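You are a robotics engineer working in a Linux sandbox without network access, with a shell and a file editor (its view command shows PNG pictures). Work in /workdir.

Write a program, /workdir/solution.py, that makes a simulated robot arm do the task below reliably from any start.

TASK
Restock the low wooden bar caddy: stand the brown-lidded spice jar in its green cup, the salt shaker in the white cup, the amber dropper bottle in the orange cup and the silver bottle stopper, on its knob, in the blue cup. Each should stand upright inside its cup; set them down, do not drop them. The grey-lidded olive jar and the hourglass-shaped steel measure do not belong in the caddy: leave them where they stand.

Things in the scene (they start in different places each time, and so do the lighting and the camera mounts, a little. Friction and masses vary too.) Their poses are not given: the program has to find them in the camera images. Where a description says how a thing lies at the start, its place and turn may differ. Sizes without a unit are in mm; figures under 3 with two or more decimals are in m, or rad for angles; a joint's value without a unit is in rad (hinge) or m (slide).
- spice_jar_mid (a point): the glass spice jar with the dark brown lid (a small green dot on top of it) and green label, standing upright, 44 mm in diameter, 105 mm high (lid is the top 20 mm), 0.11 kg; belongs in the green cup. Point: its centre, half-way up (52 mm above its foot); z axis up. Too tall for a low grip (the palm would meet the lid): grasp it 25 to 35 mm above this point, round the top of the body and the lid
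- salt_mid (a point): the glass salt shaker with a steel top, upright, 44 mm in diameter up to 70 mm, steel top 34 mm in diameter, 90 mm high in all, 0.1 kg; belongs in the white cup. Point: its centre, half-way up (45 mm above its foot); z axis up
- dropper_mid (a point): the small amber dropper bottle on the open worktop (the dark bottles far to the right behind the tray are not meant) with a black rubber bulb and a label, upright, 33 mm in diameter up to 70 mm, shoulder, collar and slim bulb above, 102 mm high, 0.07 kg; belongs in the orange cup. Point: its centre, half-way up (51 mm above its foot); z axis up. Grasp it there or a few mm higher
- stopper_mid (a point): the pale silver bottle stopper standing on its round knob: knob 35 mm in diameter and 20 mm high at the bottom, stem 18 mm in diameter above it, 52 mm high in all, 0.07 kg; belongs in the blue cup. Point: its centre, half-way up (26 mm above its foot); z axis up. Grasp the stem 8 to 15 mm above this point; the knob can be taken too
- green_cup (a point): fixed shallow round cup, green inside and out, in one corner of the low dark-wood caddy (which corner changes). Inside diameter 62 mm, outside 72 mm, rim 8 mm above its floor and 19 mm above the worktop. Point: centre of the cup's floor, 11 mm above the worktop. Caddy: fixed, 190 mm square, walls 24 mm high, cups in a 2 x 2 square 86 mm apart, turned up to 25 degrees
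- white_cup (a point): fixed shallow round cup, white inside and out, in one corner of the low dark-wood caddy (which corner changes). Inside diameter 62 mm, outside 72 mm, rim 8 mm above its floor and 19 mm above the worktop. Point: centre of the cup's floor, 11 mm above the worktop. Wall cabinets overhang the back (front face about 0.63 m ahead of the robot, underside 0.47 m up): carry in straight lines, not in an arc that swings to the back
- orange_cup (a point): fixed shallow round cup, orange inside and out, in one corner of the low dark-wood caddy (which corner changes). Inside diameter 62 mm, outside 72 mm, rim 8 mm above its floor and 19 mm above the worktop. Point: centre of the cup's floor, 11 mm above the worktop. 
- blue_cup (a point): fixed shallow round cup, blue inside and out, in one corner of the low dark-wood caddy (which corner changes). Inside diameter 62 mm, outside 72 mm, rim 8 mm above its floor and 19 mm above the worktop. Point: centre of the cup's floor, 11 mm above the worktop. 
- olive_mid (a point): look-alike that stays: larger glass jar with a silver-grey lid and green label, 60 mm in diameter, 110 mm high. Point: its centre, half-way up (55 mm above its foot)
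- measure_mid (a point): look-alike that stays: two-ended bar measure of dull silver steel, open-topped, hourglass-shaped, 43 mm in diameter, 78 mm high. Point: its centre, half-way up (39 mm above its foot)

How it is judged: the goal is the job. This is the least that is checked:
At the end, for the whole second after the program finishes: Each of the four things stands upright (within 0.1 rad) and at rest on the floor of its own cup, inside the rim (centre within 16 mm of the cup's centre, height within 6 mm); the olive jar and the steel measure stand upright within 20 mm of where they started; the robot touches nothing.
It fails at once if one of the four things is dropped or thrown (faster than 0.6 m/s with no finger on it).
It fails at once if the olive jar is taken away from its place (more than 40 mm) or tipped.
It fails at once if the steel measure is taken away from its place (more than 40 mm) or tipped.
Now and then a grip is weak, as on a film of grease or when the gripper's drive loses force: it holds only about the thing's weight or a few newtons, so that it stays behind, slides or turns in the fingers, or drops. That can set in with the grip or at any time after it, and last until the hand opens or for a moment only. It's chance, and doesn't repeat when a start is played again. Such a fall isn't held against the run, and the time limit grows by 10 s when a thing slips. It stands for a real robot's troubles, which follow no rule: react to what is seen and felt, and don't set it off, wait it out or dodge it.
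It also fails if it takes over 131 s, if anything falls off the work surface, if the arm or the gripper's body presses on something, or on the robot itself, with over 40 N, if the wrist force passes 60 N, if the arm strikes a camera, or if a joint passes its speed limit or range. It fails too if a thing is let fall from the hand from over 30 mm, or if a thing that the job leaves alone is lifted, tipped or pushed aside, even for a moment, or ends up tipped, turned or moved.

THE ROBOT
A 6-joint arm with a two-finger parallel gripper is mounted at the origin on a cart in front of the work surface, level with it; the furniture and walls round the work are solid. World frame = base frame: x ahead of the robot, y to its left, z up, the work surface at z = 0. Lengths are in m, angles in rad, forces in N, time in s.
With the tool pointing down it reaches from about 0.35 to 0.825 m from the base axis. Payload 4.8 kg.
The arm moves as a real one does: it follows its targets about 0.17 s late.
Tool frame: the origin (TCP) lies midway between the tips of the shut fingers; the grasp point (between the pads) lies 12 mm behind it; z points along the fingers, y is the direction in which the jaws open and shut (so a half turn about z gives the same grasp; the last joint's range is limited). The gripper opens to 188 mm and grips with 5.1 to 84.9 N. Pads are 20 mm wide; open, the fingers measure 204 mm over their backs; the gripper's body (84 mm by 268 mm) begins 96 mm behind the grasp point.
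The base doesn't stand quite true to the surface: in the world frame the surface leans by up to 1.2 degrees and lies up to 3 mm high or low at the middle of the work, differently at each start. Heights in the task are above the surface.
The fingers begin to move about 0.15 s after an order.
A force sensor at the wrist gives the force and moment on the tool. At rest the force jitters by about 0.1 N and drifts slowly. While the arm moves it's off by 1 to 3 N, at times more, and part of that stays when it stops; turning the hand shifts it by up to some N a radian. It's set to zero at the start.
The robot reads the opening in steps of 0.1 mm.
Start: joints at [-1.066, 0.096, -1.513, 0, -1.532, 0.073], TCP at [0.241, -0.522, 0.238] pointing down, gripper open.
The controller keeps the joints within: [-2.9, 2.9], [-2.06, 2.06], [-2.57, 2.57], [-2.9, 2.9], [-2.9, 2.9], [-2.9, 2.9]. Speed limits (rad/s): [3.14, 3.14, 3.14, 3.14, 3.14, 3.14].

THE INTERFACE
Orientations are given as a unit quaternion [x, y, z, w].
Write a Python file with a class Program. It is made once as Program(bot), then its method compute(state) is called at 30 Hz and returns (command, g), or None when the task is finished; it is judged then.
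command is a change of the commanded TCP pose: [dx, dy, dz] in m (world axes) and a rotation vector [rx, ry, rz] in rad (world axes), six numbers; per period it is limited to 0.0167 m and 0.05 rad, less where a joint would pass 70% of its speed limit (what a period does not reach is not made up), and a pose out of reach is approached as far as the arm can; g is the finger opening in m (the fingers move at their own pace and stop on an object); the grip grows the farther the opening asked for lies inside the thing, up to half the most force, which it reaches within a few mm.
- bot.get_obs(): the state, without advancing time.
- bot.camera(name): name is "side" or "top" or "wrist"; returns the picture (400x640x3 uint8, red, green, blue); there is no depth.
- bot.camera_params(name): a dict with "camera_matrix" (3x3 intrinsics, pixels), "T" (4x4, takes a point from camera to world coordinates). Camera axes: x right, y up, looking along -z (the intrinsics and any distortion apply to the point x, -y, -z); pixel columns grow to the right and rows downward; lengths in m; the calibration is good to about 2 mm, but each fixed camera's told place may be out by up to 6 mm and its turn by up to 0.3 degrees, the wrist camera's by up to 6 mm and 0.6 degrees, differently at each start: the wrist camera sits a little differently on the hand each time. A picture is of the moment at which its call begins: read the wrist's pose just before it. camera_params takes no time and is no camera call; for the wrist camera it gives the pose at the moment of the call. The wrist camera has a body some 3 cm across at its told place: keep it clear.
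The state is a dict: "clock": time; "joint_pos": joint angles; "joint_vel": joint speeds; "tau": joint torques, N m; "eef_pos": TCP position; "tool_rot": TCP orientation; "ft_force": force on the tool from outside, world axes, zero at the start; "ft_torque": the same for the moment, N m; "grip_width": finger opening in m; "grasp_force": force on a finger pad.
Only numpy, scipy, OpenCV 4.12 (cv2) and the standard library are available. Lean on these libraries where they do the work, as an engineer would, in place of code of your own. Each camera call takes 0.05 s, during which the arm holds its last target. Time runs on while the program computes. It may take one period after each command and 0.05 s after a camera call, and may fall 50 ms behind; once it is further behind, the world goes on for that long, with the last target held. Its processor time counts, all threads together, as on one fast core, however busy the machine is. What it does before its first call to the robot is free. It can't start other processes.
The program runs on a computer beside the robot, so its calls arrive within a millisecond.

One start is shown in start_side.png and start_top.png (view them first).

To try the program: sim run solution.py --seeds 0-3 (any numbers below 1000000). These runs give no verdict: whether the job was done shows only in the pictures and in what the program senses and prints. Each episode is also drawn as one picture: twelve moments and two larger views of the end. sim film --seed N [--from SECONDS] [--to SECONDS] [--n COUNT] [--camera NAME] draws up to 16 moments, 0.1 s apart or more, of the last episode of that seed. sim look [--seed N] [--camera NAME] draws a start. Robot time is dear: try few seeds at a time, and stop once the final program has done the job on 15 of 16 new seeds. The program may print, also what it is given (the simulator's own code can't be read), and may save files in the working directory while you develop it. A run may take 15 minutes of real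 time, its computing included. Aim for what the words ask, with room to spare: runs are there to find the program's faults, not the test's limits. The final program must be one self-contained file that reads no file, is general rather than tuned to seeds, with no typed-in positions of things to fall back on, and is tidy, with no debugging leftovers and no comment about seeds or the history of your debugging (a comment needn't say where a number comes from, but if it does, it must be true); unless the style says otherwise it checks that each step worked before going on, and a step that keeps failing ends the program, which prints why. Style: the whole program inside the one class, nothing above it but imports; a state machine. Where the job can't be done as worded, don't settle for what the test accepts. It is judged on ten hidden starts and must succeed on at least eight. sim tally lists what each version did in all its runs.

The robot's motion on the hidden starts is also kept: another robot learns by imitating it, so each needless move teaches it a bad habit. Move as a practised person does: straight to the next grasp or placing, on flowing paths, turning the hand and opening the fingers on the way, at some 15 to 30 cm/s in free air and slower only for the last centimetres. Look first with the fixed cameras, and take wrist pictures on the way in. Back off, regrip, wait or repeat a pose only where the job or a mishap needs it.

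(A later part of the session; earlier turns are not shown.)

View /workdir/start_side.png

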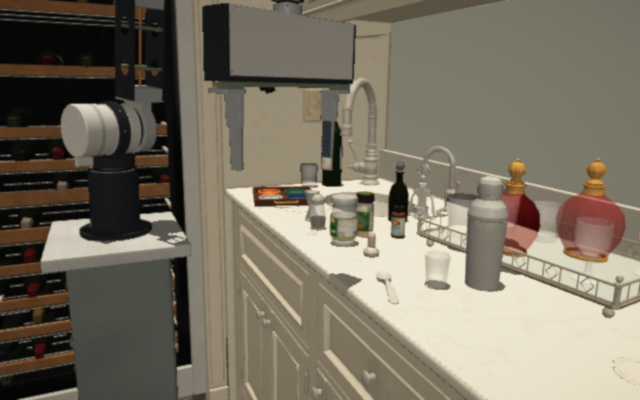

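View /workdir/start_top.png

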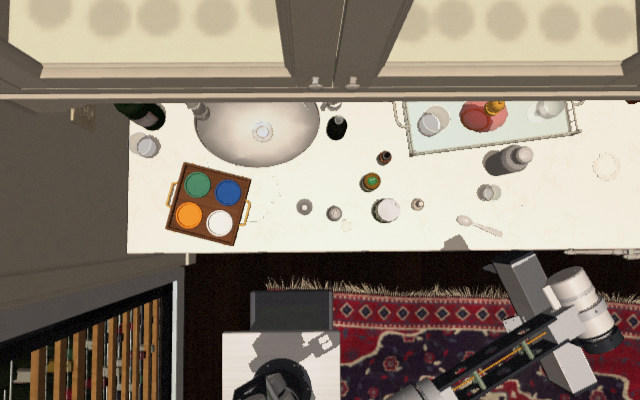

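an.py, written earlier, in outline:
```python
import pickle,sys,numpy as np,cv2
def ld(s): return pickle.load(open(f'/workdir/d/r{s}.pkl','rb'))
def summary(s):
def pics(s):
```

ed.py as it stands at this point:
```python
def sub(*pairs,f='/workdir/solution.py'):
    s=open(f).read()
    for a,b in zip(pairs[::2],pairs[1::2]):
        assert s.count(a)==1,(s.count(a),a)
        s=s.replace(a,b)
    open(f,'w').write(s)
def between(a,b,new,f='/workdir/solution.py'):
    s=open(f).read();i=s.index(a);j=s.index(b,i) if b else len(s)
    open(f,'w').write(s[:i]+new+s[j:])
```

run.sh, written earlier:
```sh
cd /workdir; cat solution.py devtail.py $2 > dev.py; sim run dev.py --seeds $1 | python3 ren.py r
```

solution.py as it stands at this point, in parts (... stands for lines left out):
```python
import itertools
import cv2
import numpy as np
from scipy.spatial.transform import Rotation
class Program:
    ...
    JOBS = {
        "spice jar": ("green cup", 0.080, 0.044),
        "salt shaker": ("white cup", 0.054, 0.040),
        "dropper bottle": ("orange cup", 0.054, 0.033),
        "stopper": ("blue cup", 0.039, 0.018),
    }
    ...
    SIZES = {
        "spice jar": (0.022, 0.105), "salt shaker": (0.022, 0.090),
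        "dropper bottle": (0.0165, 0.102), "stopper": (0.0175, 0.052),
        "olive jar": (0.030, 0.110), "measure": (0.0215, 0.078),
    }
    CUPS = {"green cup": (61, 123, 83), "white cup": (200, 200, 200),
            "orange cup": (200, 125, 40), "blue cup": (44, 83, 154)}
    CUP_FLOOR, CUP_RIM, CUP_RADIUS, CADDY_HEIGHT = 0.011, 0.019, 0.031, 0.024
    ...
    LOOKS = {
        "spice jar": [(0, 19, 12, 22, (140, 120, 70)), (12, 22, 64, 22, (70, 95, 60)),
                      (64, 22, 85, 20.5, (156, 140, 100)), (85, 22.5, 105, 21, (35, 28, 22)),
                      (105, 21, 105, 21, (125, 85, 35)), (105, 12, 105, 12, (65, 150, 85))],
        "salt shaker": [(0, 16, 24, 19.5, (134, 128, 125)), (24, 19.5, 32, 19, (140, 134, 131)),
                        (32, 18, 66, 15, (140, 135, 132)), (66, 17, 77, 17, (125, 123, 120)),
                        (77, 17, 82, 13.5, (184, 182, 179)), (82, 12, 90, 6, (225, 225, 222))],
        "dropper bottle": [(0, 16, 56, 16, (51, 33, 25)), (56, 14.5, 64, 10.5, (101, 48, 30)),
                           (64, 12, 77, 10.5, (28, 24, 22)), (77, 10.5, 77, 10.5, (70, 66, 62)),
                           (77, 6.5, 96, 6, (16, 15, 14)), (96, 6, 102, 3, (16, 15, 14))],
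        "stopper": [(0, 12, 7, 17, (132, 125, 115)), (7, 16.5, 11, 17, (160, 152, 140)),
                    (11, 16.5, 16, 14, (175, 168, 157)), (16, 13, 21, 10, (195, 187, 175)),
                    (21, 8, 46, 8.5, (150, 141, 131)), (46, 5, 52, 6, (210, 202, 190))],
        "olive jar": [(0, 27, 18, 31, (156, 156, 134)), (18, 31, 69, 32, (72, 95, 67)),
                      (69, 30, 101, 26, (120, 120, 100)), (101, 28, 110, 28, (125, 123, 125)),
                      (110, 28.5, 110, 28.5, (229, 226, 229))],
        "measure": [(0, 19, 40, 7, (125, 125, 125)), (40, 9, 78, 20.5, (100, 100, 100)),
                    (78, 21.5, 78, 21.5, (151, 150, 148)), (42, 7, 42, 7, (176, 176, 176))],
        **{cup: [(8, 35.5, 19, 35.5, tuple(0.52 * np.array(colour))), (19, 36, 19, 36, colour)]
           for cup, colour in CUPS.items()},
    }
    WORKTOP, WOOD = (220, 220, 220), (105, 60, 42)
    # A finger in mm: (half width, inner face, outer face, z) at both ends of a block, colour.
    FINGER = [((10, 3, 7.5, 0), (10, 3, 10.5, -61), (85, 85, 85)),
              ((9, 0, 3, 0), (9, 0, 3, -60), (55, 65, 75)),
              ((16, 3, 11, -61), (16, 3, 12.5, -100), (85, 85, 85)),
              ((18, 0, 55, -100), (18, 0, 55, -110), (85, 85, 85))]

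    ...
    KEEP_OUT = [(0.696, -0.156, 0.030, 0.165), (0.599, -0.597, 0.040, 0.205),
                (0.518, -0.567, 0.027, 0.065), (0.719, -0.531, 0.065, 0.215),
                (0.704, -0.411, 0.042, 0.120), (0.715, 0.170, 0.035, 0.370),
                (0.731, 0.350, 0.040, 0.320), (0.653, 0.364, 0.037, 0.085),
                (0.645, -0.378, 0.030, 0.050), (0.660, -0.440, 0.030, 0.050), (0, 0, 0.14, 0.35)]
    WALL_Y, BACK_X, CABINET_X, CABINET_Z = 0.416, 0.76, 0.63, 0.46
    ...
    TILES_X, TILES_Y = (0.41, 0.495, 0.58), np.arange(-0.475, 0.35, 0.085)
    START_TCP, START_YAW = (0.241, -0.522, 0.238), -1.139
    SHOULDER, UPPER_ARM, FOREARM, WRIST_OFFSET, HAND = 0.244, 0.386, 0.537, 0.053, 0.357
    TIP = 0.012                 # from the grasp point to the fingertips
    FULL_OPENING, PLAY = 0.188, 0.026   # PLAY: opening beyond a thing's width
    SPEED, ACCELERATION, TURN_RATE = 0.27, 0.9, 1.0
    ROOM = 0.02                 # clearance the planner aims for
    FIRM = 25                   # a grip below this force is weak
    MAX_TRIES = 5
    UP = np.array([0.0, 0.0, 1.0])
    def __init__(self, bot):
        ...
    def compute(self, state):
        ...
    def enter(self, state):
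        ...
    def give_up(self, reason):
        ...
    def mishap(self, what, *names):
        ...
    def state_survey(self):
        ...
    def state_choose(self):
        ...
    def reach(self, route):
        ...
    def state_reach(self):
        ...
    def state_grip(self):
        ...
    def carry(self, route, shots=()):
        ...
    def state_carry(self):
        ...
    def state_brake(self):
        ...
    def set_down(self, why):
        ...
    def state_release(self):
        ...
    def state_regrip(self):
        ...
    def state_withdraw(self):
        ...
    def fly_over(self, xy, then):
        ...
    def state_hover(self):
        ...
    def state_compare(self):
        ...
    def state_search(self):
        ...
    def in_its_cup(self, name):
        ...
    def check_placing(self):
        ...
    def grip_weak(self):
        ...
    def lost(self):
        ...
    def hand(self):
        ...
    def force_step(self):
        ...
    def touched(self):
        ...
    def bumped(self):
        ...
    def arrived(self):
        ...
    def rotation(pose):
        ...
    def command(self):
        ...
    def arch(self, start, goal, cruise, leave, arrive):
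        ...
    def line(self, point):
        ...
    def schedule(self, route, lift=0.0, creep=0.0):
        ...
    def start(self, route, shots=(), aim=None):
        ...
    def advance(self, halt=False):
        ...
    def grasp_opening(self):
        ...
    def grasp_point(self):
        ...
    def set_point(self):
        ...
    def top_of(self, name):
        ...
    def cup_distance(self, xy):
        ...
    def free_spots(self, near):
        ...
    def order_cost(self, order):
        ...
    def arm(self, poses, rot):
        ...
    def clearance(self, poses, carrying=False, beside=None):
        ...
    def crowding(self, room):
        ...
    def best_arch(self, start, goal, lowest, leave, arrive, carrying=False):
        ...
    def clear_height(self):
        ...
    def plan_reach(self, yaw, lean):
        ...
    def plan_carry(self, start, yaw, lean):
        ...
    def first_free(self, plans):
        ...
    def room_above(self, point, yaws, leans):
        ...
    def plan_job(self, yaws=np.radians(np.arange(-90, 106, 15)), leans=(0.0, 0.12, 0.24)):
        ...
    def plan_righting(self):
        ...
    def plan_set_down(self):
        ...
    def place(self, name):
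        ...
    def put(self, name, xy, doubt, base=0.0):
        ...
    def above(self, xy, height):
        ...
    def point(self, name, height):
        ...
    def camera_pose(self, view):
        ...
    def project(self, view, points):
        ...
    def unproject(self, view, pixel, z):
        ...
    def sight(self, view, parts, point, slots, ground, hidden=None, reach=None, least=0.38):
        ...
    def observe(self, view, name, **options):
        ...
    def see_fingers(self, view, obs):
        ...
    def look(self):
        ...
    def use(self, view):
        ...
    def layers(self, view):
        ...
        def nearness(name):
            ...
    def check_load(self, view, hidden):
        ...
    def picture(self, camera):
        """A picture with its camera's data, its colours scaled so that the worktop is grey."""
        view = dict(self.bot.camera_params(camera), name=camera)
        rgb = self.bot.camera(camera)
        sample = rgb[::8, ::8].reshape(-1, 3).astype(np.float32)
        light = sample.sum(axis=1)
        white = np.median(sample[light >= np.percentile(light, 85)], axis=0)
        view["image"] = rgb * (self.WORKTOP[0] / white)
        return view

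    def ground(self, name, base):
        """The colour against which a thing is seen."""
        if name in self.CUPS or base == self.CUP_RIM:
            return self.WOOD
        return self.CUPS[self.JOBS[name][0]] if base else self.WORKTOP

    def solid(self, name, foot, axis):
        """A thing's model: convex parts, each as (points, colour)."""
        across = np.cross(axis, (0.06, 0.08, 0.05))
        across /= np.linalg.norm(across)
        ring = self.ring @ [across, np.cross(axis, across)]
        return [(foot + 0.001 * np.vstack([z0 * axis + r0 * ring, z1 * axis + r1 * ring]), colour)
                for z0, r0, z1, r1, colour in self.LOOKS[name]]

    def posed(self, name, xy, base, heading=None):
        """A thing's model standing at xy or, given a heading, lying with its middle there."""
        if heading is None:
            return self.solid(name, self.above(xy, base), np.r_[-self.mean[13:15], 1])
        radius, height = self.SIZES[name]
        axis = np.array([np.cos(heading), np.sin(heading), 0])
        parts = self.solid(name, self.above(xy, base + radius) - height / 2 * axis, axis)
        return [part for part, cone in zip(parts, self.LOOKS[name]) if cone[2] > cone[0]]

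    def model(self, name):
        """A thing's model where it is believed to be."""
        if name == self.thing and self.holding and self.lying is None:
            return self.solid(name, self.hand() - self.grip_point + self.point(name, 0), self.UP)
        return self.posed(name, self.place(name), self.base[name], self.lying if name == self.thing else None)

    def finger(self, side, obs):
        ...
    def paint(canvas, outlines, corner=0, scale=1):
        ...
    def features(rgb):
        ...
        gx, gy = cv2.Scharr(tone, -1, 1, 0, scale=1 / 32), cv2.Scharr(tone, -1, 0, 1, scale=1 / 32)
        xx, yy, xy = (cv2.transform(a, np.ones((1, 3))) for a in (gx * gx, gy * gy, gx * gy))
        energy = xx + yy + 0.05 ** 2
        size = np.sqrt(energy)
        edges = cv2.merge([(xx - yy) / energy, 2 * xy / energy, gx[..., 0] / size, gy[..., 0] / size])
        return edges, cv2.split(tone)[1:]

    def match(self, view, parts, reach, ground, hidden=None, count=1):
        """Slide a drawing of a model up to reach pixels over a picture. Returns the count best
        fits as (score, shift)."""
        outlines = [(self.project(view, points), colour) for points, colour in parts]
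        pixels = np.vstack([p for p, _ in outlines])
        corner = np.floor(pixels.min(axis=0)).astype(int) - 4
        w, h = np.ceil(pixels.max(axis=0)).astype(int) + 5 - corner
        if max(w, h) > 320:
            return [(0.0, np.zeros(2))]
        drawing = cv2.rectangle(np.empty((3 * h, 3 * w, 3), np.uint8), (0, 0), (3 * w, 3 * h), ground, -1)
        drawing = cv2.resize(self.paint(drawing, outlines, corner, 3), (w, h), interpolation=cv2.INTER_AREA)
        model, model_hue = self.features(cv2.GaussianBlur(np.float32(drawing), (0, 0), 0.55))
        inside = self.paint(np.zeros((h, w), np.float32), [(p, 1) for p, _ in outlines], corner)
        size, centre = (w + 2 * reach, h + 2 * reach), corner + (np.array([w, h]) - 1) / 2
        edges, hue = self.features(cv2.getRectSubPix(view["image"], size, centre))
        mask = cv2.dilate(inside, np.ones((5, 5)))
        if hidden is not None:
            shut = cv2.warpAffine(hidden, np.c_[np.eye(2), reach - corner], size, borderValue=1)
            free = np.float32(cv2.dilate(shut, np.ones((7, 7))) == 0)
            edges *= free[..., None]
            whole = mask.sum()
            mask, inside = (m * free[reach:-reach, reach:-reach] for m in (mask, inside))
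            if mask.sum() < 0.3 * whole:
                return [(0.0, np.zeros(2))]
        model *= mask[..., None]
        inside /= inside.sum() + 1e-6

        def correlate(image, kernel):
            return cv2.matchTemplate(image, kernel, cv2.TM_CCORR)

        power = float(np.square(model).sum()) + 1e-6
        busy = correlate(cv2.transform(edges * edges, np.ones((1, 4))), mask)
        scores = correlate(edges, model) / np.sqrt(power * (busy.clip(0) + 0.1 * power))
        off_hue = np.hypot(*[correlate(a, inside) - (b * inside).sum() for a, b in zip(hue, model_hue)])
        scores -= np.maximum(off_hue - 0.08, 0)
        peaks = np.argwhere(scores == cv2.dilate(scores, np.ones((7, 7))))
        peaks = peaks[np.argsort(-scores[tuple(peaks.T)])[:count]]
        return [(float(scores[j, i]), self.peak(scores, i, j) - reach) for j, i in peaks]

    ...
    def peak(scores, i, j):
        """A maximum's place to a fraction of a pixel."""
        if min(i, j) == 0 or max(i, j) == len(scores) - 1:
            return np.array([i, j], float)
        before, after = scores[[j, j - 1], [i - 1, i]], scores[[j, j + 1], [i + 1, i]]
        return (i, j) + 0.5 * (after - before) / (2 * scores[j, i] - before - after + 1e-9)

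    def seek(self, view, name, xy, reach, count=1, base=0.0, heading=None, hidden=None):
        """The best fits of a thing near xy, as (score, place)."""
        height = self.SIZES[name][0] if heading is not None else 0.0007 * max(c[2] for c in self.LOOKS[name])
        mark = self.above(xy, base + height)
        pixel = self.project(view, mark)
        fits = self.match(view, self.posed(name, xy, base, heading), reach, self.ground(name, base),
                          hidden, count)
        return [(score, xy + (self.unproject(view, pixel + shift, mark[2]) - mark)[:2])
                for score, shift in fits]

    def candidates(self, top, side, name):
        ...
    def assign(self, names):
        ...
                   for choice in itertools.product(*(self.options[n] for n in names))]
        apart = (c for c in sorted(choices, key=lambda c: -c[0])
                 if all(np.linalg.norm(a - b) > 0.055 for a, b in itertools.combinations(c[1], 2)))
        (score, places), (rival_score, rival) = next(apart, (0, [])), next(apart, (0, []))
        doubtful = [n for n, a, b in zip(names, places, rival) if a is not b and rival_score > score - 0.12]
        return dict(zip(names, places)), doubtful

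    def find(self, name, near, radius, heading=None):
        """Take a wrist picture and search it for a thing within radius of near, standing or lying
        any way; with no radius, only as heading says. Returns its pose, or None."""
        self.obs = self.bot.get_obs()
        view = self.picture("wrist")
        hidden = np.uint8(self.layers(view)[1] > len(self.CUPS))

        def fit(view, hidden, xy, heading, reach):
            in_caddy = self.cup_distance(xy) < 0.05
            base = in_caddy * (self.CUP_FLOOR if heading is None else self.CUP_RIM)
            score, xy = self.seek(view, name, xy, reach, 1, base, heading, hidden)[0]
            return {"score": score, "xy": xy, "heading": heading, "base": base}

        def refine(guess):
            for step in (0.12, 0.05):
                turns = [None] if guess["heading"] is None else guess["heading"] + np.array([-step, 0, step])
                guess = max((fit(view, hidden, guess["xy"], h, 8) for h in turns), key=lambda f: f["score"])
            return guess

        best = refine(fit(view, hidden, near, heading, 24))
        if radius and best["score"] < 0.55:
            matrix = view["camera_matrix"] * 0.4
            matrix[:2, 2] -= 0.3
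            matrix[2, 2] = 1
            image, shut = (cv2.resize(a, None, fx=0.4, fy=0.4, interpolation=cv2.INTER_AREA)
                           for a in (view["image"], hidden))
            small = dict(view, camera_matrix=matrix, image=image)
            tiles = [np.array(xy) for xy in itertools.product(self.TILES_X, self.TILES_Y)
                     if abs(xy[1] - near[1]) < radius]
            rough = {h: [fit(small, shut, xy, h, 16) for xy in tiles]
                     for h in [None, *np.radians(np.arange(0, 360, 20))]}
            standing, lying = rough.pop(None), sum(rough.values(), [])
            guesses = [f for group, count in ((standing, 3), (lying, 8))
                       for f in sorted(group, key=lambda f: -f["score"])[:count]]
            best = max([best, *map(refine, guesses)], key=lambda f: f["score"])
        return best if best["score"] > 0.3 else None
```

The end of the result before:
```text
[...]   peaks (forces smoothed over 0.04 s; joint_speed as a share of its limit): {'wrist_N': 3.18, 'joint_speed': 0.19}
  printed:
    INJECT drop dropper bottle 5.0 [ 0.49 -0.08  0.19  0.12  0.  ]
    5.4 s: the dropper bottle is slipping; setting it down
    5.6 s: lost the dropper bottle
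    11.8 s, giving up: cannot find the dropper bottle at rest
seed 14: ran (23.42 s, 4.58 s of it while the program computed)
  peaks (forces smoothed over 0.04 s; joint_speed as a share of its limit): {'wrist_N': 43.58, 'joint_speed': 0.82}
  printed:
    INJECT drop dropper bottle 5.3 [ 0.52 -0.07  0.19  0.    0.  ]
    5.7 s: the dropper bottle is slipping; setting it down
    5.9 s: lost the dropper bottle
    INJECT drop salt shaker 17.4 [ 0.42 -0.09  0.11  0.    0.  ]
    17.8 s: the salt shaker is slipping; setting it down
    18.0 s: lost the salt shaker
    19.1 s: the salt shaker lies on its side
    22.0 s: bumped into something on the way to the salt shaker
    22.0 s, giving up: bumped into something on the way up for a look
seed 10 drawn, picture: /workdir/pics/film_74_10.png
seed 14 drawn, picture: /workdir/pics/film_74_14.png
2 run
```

```bash
cd /workdir; python3 an.py s 10 14; python3 -c "
from an import *
o=[]
for s in (10,14):
  L,P=ld(s);Q=[p for p in P if p['state']=='search'];print(len(Q))
  o+=[Q[0]['img'],Q[-1]['img'],P[-2]['img']]
cv2.imwrite('m0.png',np.vstack([np.hstack(o[:3]),np.hstack(o[3:])])[...,::-1])
for l in L[-70::3]: print(round(l['st']['clock'],2),l['pose'].round(3).tolist(),l['hand'].round(3).tolist(),l['st']['joint_pos'].round(2).tolist(),l['st']['ft_force'])
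"; sim film --seed 14 --from 17 --to 22.5 --n 12
```

View /workdir/m0.png

View /workdir/pics/film_74_14.png

```text
== seed 10 max cpu 1479 ms first 0.84
3.12 grip dropper bottle w 59.0 f 0.0 
3.58 carry dropper bottle w 31.5 f 42.5 
5.16 brake dropper bottle w 32.4 f 0.0 
5.42 carry dropper bottle w 32.0 f 0.0 
5.56 hover dropper bottle w 4.8 f 0.0 
6.49 search dropper bottle w 179.2 f 0.0 
11.80 finished dropper bottle w 188.0 f 0.0 
== seed 14 max cpu 1655 ms first 0.86
3.16 grip dropper bottle w 59.0 f 0.0 
3.61 carry dropper bottle w 31.5 f 42.4 
5.47 brake dropper bottle w 34.2 f 0.0 
5.74 carry dropper bottle w 32.0 f 0.0 
5.88 hover dropper bottle w 4.8 f 0.0 
6.84 search dropper bottle w 183.7 f 0.0 
9.43 reach dropper bottle w 188.0 f 0.0 
10.84 grip dropper bottle w 59.0 f 0.0 
11.29 carry dropper bottle w 31.4 f 42.4 
13.21 release dropper bottle w 31.4 f 42.5 h 0.4 xy [ 0.6 -1.4] Fmax 7.7
13.44 reach salt shaker w 42.8 f 0.0 
16.14 grip salt shaker w 66.0 f 0.0 
16.59 carry salt shaker w 36.3 f 42.1 
17.56 brake salt shaker w 39.0 f 0.0 
17.82 carry salt shaker w 36.8 f 0.0 
17.99 hover salt shaker w 3.5 f 0.0 
19.09 search salt shaker w 148.2 f 0.0 
20.56 reach salt shaker w 188.0 f 0.0 
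21.98 hover salt shaker w 70.0 f 15.3 
22.02 finished salt shaker w 70.0 f 17.9 
6
6
18.06 [0.432, -0.002, 0.109, 0.0, 0.0] [0.432, -0.001, 0.108] [0.1, -0.22, -2.09, -0.0, -1.27, 0.1] [ 0.4  0.4 -1.9]
18.16 [0.432, -0.002, 0.119, 0.0, 0.0] [0.432, -0.001, 0.108] [0.09, -0.22, -2.09, -0.0, -1.27, 0.1] [ 0.4  0.1 -1.5]
18.26 [0.432, -0.002, 0.139, 0.0, 0.0] [0.431, -0.002, 0.11] [0.09, -0.22, -2.08, -0.0, -1.28, 0.09] [-0.6  0.4 -3. ]
18.36 [0.432, -0.002, 0.165, 0.0, 0.0] [0.43, -0.002, 0.121] [0.09, -0.23, -2.07, -0.0, -1.31, 0.09] [-1.  -0.5 -3.8]
18.46 [0.434, -0.002, 0.19, 0.0, 0.0] [0.431, -0.002, 0.141] [0.09, -0.24, -2.04, -0.0, -1.35, 0.09] [ 0.6 -0.5 -2.6]
18.56 [0.437, -0.002, 0.206, 0.0, 0.0] [0.432, -0.002, 0.165] [0.09, -0.25, -2.0, -0.0, -1.39, 0.09] [-1.   1.6 -2.1]
18.66 [0.444, -0.002, 0.21, 0.0, 0.0] [0.435, -0.002, 0.187] [0.09, -0.26, -1.97, -0.0, -1.44, 0.09] [-0.5  0.2  0.1]
18.76 [0.45, -0.002, 0.21, 0.0, 0.0] [0.438, -0.002, 0.202] [0.09, -0.26, -1.94, -0.0, -1.46, 0.09] [-0.5  0.2  1.1]
18.86 [0.45, -0.002, 0.21, 0.0, 0.0] [0.443, -0.002, 0.209] [0.09, -0.24, -1.91, -0.0, -1.47, 0.09] [-0.4  0.6 -1.3]
18.96 [0.45, -0.002, 0.21, 0.0, 0.0] [0.448, -0.003, 0.21] [0.09, -0.23, -1.9, -0.0, -1.47, 0.09] [-0.5  0.2 -0.7]
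19.06 [0.45, -0.002, 0.21, 0.0, 0.0] [0.449, -0.003, 0.21] [0.09, -0.23, -1.9, -0.0, -1.47, 0.09] [-0.   0.3 -1.7]
20.72 [0.451, -0.006, 0.209, 0.004, 0.005] [0.449, -0.003, 0.21] [0.09, -0.23, -1.9, -0.0, -1.47, 0.09] [-0.2  0.4 -1.5]
20.82 [0.455, -0.017, 0.206, 0.019, 0.028] [0.449, -0.003, 0.21] [0.09, -0.23, -1.9, -0.0, -1.47, 0.08] [-0.3  0.6 -1.5]
20.92 [0.462, -0.037, 0.2, 0.057, 0.084] [0.452, -0.008, 0.209] [0.07, -0.23, -1.9, 0.0, -1.46, 0.06] [ 0.5  1.2 -1.2]
21.02 [0.47, -0.059, 0.193, 0.112, 0.167] [0.458, -0.021, 0.205] [0.05, -0.24, -1.92, 0.0, -1.42, 0.02] [-0.   2.2 -1.9]
21.12 [0.476, -0.078, 0.187, 0.168, 0.25] [0.464, -0.039, 0.199] [-0.0, -0.27, -1.95, 0.01, -1.36, -0.07] [ 1.   2.2 -2.7]
21.22 [0.483, -0.096, 0.182, 0.224, 0.333] [0.468, -0.059, 0.193] [-0.07, -0.31, -2.0, 0.04, -1.29, -0.19] [-0.8  1.2 -1.9]
21.32 [0.49, -0.117, 0.174, 0.293, 0.436] [0.474, -0.077, 0.187] [-0.14, -0.35, -2.05, 0.09, -1.22, -0.34] [ 0.2  0.2 -1.5]
21.47 [0.497, -0.137, 0.162, 0.363, 0.54] [0.482, -0.104, 0.178] [-0.26, -0.38, -2.1, 0.2, -1.12, -0.58] [-0.8  0.3 -2.3]
21.57 [0.502, -0.152, 0.148, 0.419, 0.623] [0.487, -0.119, 0.173] [-0.34, -0.38, -2.12, 0.29, -1.08, -0.73] [ 0.7 -0.7 -3.1]
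21.67 [0.506, -0.163, 0.126, 0.475, 0.706] [0.492, -0.129, 0.165] [-0.42, -0.37, -2.14, 0.4, -1.05, -0.92] [0.2 0.7 0.1]
21.82 [0.508, -0.168, 0.086, 0.528, 0.785] [0.498, -0.146, 0.141] [-0.56, -0.3, -2.16, 0.6, -1.03, -1.24] [ 2.2  1.8 -0.5]
21.92 [0.508, -0.168, 0.059, 0.528, 0.785] [0.499, -0.157, 0.122] [-0.63, -0.25, -2.17, 0.7, -1.02, -1.41] [-4.6 -1.6  4.5]
22.02 [0.511, -0.165, 0.12, 0.528, 0.785] [0.516, -0.17, 0.118] [-0.67, -0.21, -2.16, 0.79, -0.98, -1.54] [ 0.7 -7.6 35.5]
picture: /workdir/pics/part_1_14.png
```

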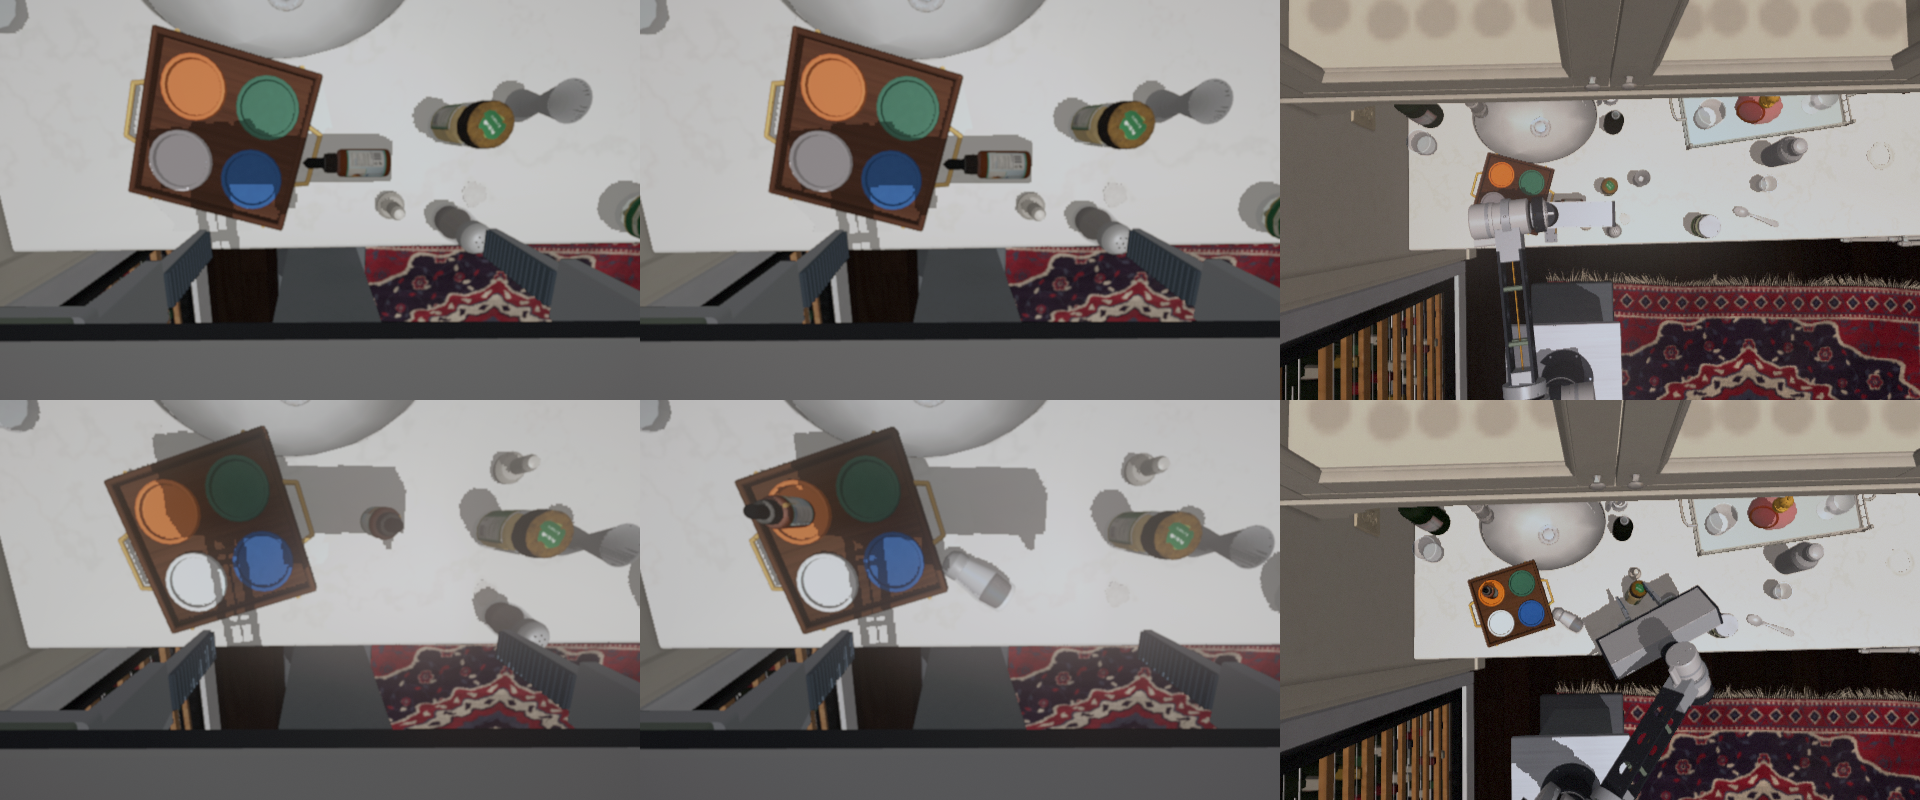

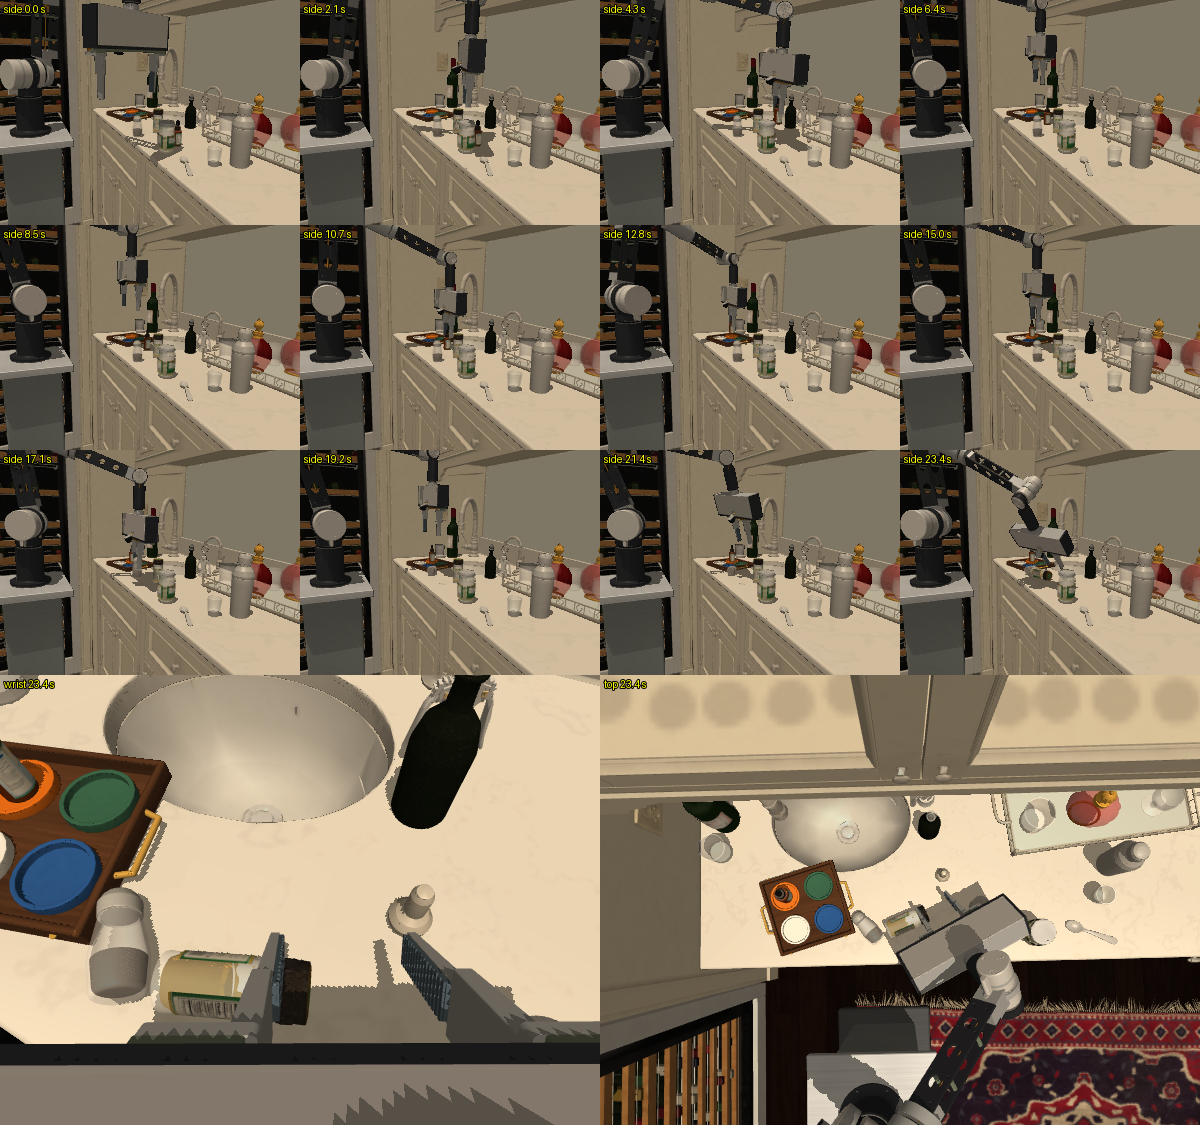

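```bash
cd /workdir; cat > inj_tip.py <<'E'
B2=Program
class Program(B2):
    def state_choose(s): s.gen=s.script(); s.enter('script')
    def state_compare(s): s.enter('choose')
    def state_script(s):
        if next(s.gen,1): s.enter('finished')
    def go(s,r):
        s.start(r)
        while not s.advance(): yield
    def script(s):
        s.opening=0.0; rng=np.random.default_rng()
        for n in sorted(s.JOBS,key=lambda n:s.place(n)[1]):
            s.thing=n; p=s.place(n); h=s.SIZES[n][1]
            A=np.linspace(0,6.28,24);D=np.c_[np.cos(A),np.sin(A)]
            def free(d):
                pts=p+np.linspace(-.04,.13,8)[:,None]*d
                return min(min(np.linalg.norm(pts-s.place(m),axis=1).min() for m in s.SIZES if m!=n),pts[:,0].min()-.33,.66-pts[:,0].max(),.07)+rng.uniform(0,.01)
            d=max(D,key=free); z=h-(.004 if n!='stopper' else -.004)
            yield from s.go(s.arch(s.pose,np.r_[p-.04*d,z,0,.2],.15,.13,.13))
            yield from s.go(s.line(np.r_[p+.035*d,z]))
        for y in (-.05,-.3):
            yield from s.go(s.arch(s.pose,np.r_[.45,y,.21,0,0],.21,.17,.21)); s.opening=.188
            for _ in range(25 if y>-.1 else 9): yield
            s.state='search'; s.picture('wrist'); s.state='script'
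E
cp d/r10.pkl d/k10.pkl; cp d/r14.pkl d/k14.pkl; bash run.sh 3,11,12,23,36 inj_tip.py | grep -v drawn; for s in 3 11 12 23 36; do cp d/r$s.pkl d/k$s.pkl; done; python3 -c "
from an import *
o=[]
for s in (3,11,12,23,36):
  L,P=ld(s);o+=[p['img'][:330] for p in P if p['state']=='search']
o+=[o[0]*0]*2
cv2.imwrite('m0.png',np.vstack([np.hstack(o[i:i+3]) for i in (0,3,6,9)])[...,::-1])"
```

View /workdir/m0.png

```text
seed 3: ran (13.99 s, 0.71 s of it while the program computed)
  peaks (forces smoothed over 0.04 s; joint_speed as a share of its limit): {'wrist_N': 15.73, 'joint_speed': 0.29}
  printed:
seed 11: ran (14.36 s, 0.78 s of it while the program computed)
  peaks (forces smoothed over 0.04 s; joint_speed as a share of its limit): {'wrist_N': 4.33, 'joint_speed': 0.25}
  printed:
seed 12: ran (14.22 s, 0.74 s of it while the program computed)
  peaks (forces smoothed over 0.04 s; joint_speed as a share of its limit): {'wrist_N': 4.08, 'joint_speed': 0.23}
  printed:
seed 23: ran (13.83 s, 0.68 s of it while the program computed)
  peaks (forces smoothed over 0.04 s; joint_speed as a share of its limit): {'wrist_N': 4.49, 'joint_speed': 0.31}
  printed:
seed 36: ran (14.0 s, 0.78 s of it while the program computed)
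  peaks (forces smoothed over 0.04 s; joint_speed as a share of its limit): {'wrist_N': 3.74, 'joint_speed': 0.26}
  printed:
5 run
```

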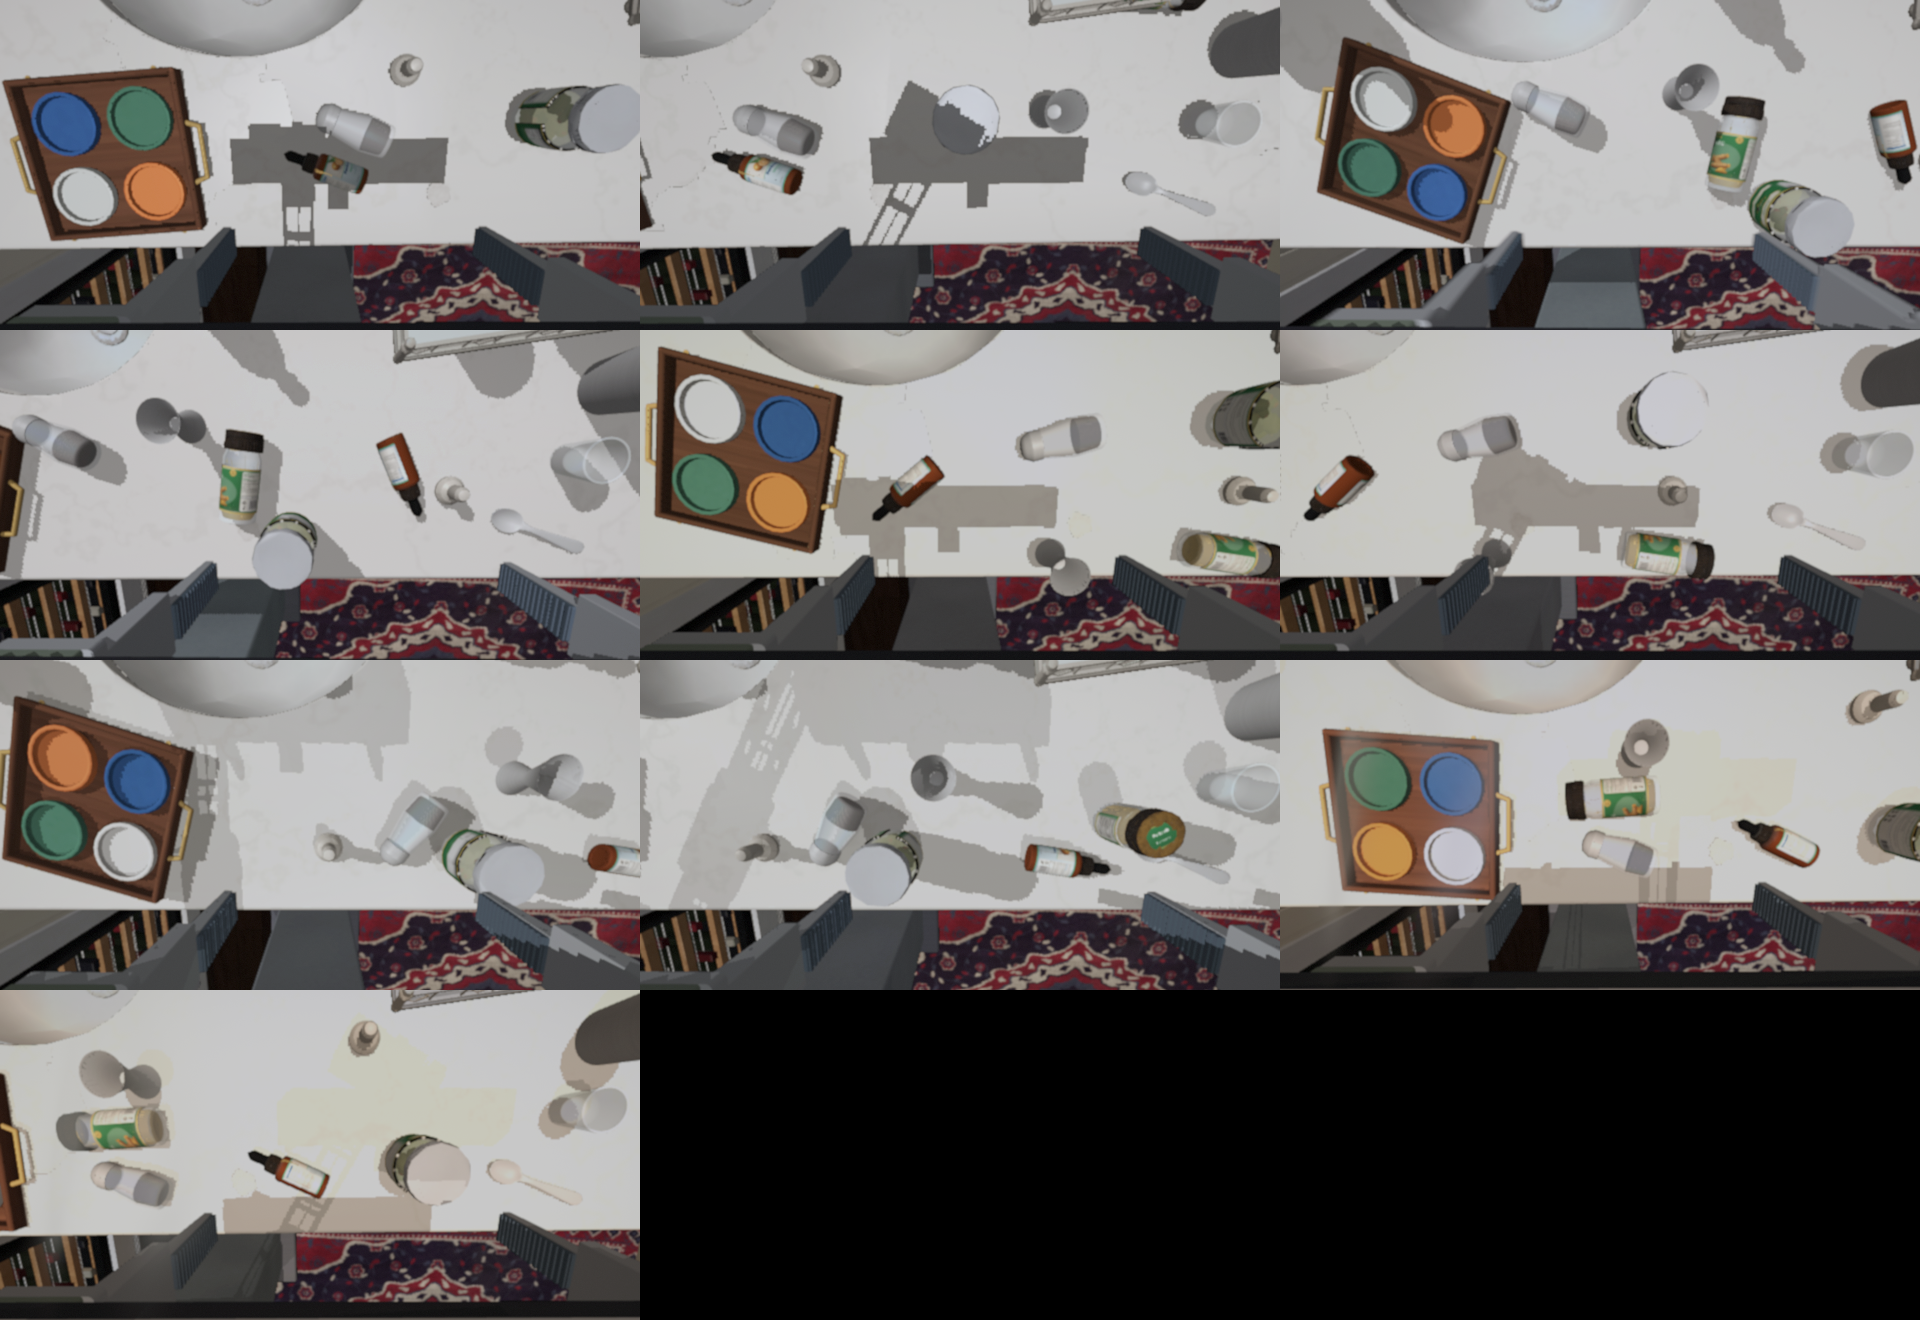

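```bash
cd /workdir; python3 - <<'E'
from ed import *
sub('''    WORKTOP, WOOD =''','''    # On their sides the things catch the light otherwise.
    LOOKS_LYING = {
        "spice jar": [(0, 19, 10, 21, (190, 170, 120)), (10, 22, 62, 22, (120, 150, 110)),
                      (62, 21.5, 85, 20, (195, 195, 195)), (85, 22.5, 105, 22, (45, 35, 30))],
        "salt shaker": [(0, 16, 14, 19.5, (150, 148, 150)), (14, 19.5, 30, 19, (150, 148, 150)),
                        (30, 20, 66, 15, (195, 196, 200)), (66, 16.5, 79, 16.5, (165, 163, 163)),
                        (79, 16, 90, 8, (175, 173, 173))],
        "dropper bottle": [(0, 16, 8, 16, (95, 45, 22)), (8, 16, 52, 16, (140, 115, 95)),
                           (52, 16, 64, 12, (95, 45, 22)), (64, 11, 78, 10.5, (32, 28, 26)),
                           (78, 6, 102, 5, (20, 18, 17))],
        "stopper": [(0, 12, 7, 17, (170, 162, 150)), (7, 17, 12, 17, (190, 182, 170)),
                    (12, 17, 20, 10, (165, 157, 145)), (20, 8.5, 52, 8, (190, 182, 170))],
    }
    WORKTOP, WOOD =''',
'''    def solid(self, name, foot, axis):
        """A thing's model:''','''    def solid(self, cones, foot, axis):
        """A model:''',"colour in self.LOOKS[name]]","colour in cones]",
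"self.solid(name, self.above(xy, base), np","self.solid(self.LOOKS[name], self.above(xy, base), np",
'''self.solid(name, self.above(xy, base + radius) - height / 2 * axis, axis)
        return [part for part, cone in zip(parts, self.LOOKS[name]) if cone[2] > cone[0]]''',
'''self.solid(self.LOOKS_LYING[name], self.above(xy, base + radius) - height / 2 * axis, axis)
        camera_at_foot = (self.camera_at - xy) @ axis[:2] < 0
        return parts[::-1] if camera_at_foot else parts''',
"self.solid(name, self.hand() - self.grip_point","self.solid(self.LOOKS[name], self.hand() - self.grip_point",
'''        rgb = self.bot.camera(camera)
''','''        rgb, self.camera_at = self.bot.camera(camera), view["T"][:2, 3]
''',
"def match(self, view, parts, reach, ground, hidden=None, count=1):","def match(self, view, parts, reach, ground, hidden=None, count=1):",
'''            if mask.sum() < 0.3 * whole:
                return [(0.0, np.zeros(2))]
''','''            if mask.sum() < 0.3 * whole:
                return [(0.0, np.zeros(2))]
''')
between('    def find(',None,'''    def find(self, name, near, radius, heading=None):
        """Take a wrist picture and search it for a thing within radius of near, standing or lying
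        any way; with no radius, only as heading says. Returns its pose, or None."""
        self.obs = self.bot.get_obs()
        view = self.picture("wrist")
        # What is known to be something else is painted over, so that it offers no edges.
        known = np.uint8(self.layers(view)[1] > len(self.CUPS))
        view["blank"] = cv2.dilate(known, np.ones((5, 5)))
        others = np.array([self.place(n) for n in self.SIZES if n not in self.missing])

        def fit(view, xy, heading, reach):
            in_caddy = self.cup_distance(xy) < 0.05
            base = in_caddy * (self.CUP_FLOOR if heading is None else self.CUP_RIM)
            score, xy = self.seek(view, name, xy, reach, 1, base, heading)[0]
            possible = np.linalg.norm(others - xy, axis=1).min() > 0.035 and xy[0] > 0.36
            return {"score": score * possible, "xy": xy, "heading": heading, "base": base}

        def refine(guess):
            for step in (0.14, 0.05):
                turns = [None] if guess["heading"] is None else guess["heading"] + np.array([-step, 0, step])
                guess = max((fit(view, guess["xy"], h, 8) for h in turns), key=lambda f: f["score"])
            return guess

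        best = refine(fit(view, near, heading, 24))
        if radius and best["score"] < 0.55:
            small = {key: cv2.resize(view[key], None, fx=0.4, fy=0.4, interpolation=cv2.INTER_AREA)
                     for key in ("image", "blank")}
            shrink = np.array([[0.4, 0, -0.3], [0, 0.4, -0.3], [0, 0, 1]])
            small = dict(view, camera_matrix=shrink @ view["camera_matrix"], **small)
            tiles = [np.array(xy) for xy in itertools.product(self.TILES_X, self.TILES_Y)
                     if abs(xy[1] - near[1]) < radius]
            standing = [fit(small, xy, None, 16) for xy in tiles]
            lying = [fit(small, xy, h, 16) for xy in tiles for h in np.radians(np.arange(0, 360, 20))]
            guesses = [f for group, count in ((standing, 3), (lying, 8))
                       for f in sorted(group, key=lambda f: -f["score"])[:count]]
            best = max([best, *map(refine, guesses)], key=lambda f: f["score"])
        return best if best["score"] > 0.3 else None
''')
sub('''        mask = cv2.dilate(inside, np.ones((5, 5)))
''','''        mask = cv2.dilate(inside, np.ones((5, 5)))
        if "blank" in view:
            edges[cv2.warpAffine(view["blank"], np.c_[np.eye(2), reach - corner], size, borderValue=1) > 0] = 0
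''',"base=0.0, heading=None, hidden=None):","base=0.0, heading=None):",'''reach, self.ground(name, base),
                          hidden, count)''','''reach, self.ground(name, base), count=count)''')
E
cat > lie.py <<'E'
from an import *
import solution,copy,time
from multiprocessing import Pool
S,D,J='salt shaker','dropper bottle','spice jar'
LAB={(3,0):{S:(388,138,318,115),D:(366,181,285,156)},(3,1):{S:(175,138,95,114),D:(158,182,72,156)},
(11,0):{S:(302,123,233,90),J:(447,188,465,97),D:(610,102,625,183)},(11,1):{S:(90,125,15,95),J:(238,190,245,102),D:(390,107,418,187)},
(12,0):{S:(460,102,378,116),D:(296,133,234,188)},(12,1):{S:(233,103,160,116),J:(348,220,432,232),D:(85,137,27,188)},
(23,0):{S:(432,143,388,202)},(23,1):{S:(210,142,178,204),D:(386,198,469,210)},
(36,0):{J:(375,137,287,142),S:(372,202,303,183),D:(535,197,459,163)},(36,1):{J:(155,138,62,142),S:(163,202,92,183),D:(326,198,249,164)},
(10,0):{D:(390,164,305,162)},(14,-1):{S:(363,197,307,155)}}
class Bot:
    def camera(s,n): return s.p['img']
    def camera_params(s,n): return {k:v for k,v in s.p['view'].items() if k!='name'}
    def get_obs(s): return s.p['st']
def prog(seed,i):
    p=[p for p in pickle.load(open(f'd/k{seed}.pkl','rb'))[1] if p['state']=='search'][i]
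    b=Bot();b.p=p;q=solution.Program(b);q.mean=p['mean'].copy();q.base=dict(p['base']);q.obs=p['st'];q.thing=D
    if seed not in(10,14): q.see_fingers(q.picture('wrist'),p['st'])
    return q
DATA={}
for (seed,i),lab in LAB.items():
    q=prog(seed,i);v=q.picture('wrist')
    for n,(a,b,c,d) in lab.items():
        f,t=[q.unproject(v,np.array(u,float),.02)[:2] for u in((a,b),(c,d))];h=np.arctan2(*(t-f)[::-1]);xy=(f+t)/2
        sc,xy,h=max(((*q.seek(v,n,xy,6,1,0,hh)[0],hh) for hh in h+np.linspace(-.15,.15,11)),key=lambda a:a[0])
        DATA.setdefault(n,[]).append((q,v,xy,h,(seed,i)))
def fit(g):
    cones=solution.Program.LOOKS_LYING
    def Jf():
        a=np.array([[q.seek(v,g,xy,3,1,0,h)[0][0],q.seek(v,g,xy,8,1,0,h+np.pi)[0][0]] for q,v,xy,h,_ in DATA[g]])
        return a[:,0].mean()-.3*a[:,1].mean(),(100*a.T).astype(int).tolist()
    base=cones[g];best,inf=Jf();print(g,inf,flush=True)
    for rnd in range(4):
      for k in range(len(base)):
        for what in ('c','h','r','r0','r1','z'):
          for sg in (1,-1):
            old=cones[g];new=[list(b) for b in old];b=new[k]
            if what=='c': b[4]=tuple(min(240,int(v*(1+.1*sg))) for v in b[4])
            if what=='h': b[4]=tuple(int(v+.25*sg*(v-np.mean(b[4]))) for v in b[4])
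            if what in('r','r0'): b[1]+=.5*sg*(2 if rnd==0 else 1)
            if what in('r','r1'): b[3]+=.5*sg*(2 if rnd==0 else 1)
            if what=='z':
                if k+1==len(new): continue
                b[2]+=2*sg;new[k+1][0]=b[2]
            cones[g]=[tuple(b) for b in new];j,i2=Jf()
            if j>best+.002: best,inf=j,i2;break
            cones[g]=old
    print(g,inf,cones[g],flush=True)
def test(a):
    g,k=a;q,v,xy,h,key=DATA[g][k];q.missing=list(q.JOBS) if key[0] not in(10,14) else [g]
    if key[0] not in (10,14): q.missing.remove('stopper')
    t=time.process_time();r=q.find(g,xy+(.03,.05),.2);t=time.process_time()-t
    if not r: return f'{g} {key} none'
    out=f"{g} {key} {r['score']:.2f} err {1000*np.linalg.norm(r['xy']-xy):.0f} mm "+('upright' if r['heading'] is None else '%.0f deg'%np.degrees((r['heading']-h+np.pi)%(2*np.pi)-np.pi))+' %.1fs'%t
    q.thing=g;q.put(g,xy,.003);q.lying=h;q.pose=np.r_[q.hand(),0,0]
    if key[0] not in(10,14):
        for n in q.JOBS:
            if n!=g and n!='stopper': q.put(n,q.place(q.JOBS[n][0]),.003,.011)
    t=time.process_time();ro=q.plan_righting()
    return out+(' | room %.0f turn %s end %s spot %s %.2fs'%(1000*ro['room'],np.degrees(ro['poses'][-1,3:]),np.degrees(q.end_turn),100*(q.spot-xy),time.process_time()-t) if ro else ' | no plan')
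if __name__=='__main__':
  with Pool(4) as P:
    if sys.argv[1]=='fit': P.map(fit,[S,D,J],1)
    else: print('\n'.join(P.map(test,[(g,k) for g in DATA for k in range(len(DATA[g]))])))
E
python3 lie.py fit
```

```text
spice jar [[43, 49, 44, 46, 47], [23, 28, 24, 31, 37]]
dropper bottle [[53, 48, 54, 59, 59, 46, 56, 61, 59, 59], [5, 6, 2, 11, 15, 16, 1, 11, 4, 12]]
salt shaker [[28, 45, 44, 42, 52, 55, 35, 42, 47, 55, 38], [14, 29, 19, 20, 27, 27, 26, 22, 24, 30, 23]]
spice jar [[52, 53, 50, 55, 55], [17, 19, 20, 25, 31]] [(0, 19, 16, 21, (232, 220, 171)), (16, 23.0, 64, 23.0, (132, 165, 121)), (64, 20.5, 85, 18.0, (214, 214, 214)), (85, 21.5, 105, 21.0, (45, 35, 30))]
dropper bottle [[59, 60, 59, 61, 63, 54, 68, 64, 65, 69], [7, 9, 4, 11, 15, 16, 6, 12, 9, 16]] [(0, 15.5, 8, 16, (84, 47, 30)), (8, 17.0, 52, 17.0, (134, 115, 100)), (52, 17.5, 62, 13.5, (95, 45, 22)), (62, 12.0, 78, 10.5, (32, 28, 26)), (78, 6, 102, 5, (20, 18, 17))]
salt shaker [[31, 48, 49, 46, 57, 60, 33, 45, 55, 61, 44], [13, 32, 20, 23, 27, 30, 22, 25, 25, 33, 23]] [(0, 16, 14, 19.5, (150, 148, 150)), (14, 19.5, 30, 20.0, (150, 148, 150)), (30, 21.0, 62, 15, (192, 193, 198)), (62, 16.5, 79, 16.5, (181, 179, 179)), (79, 16, 90, 7.0, (175, 173, 173))]
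```

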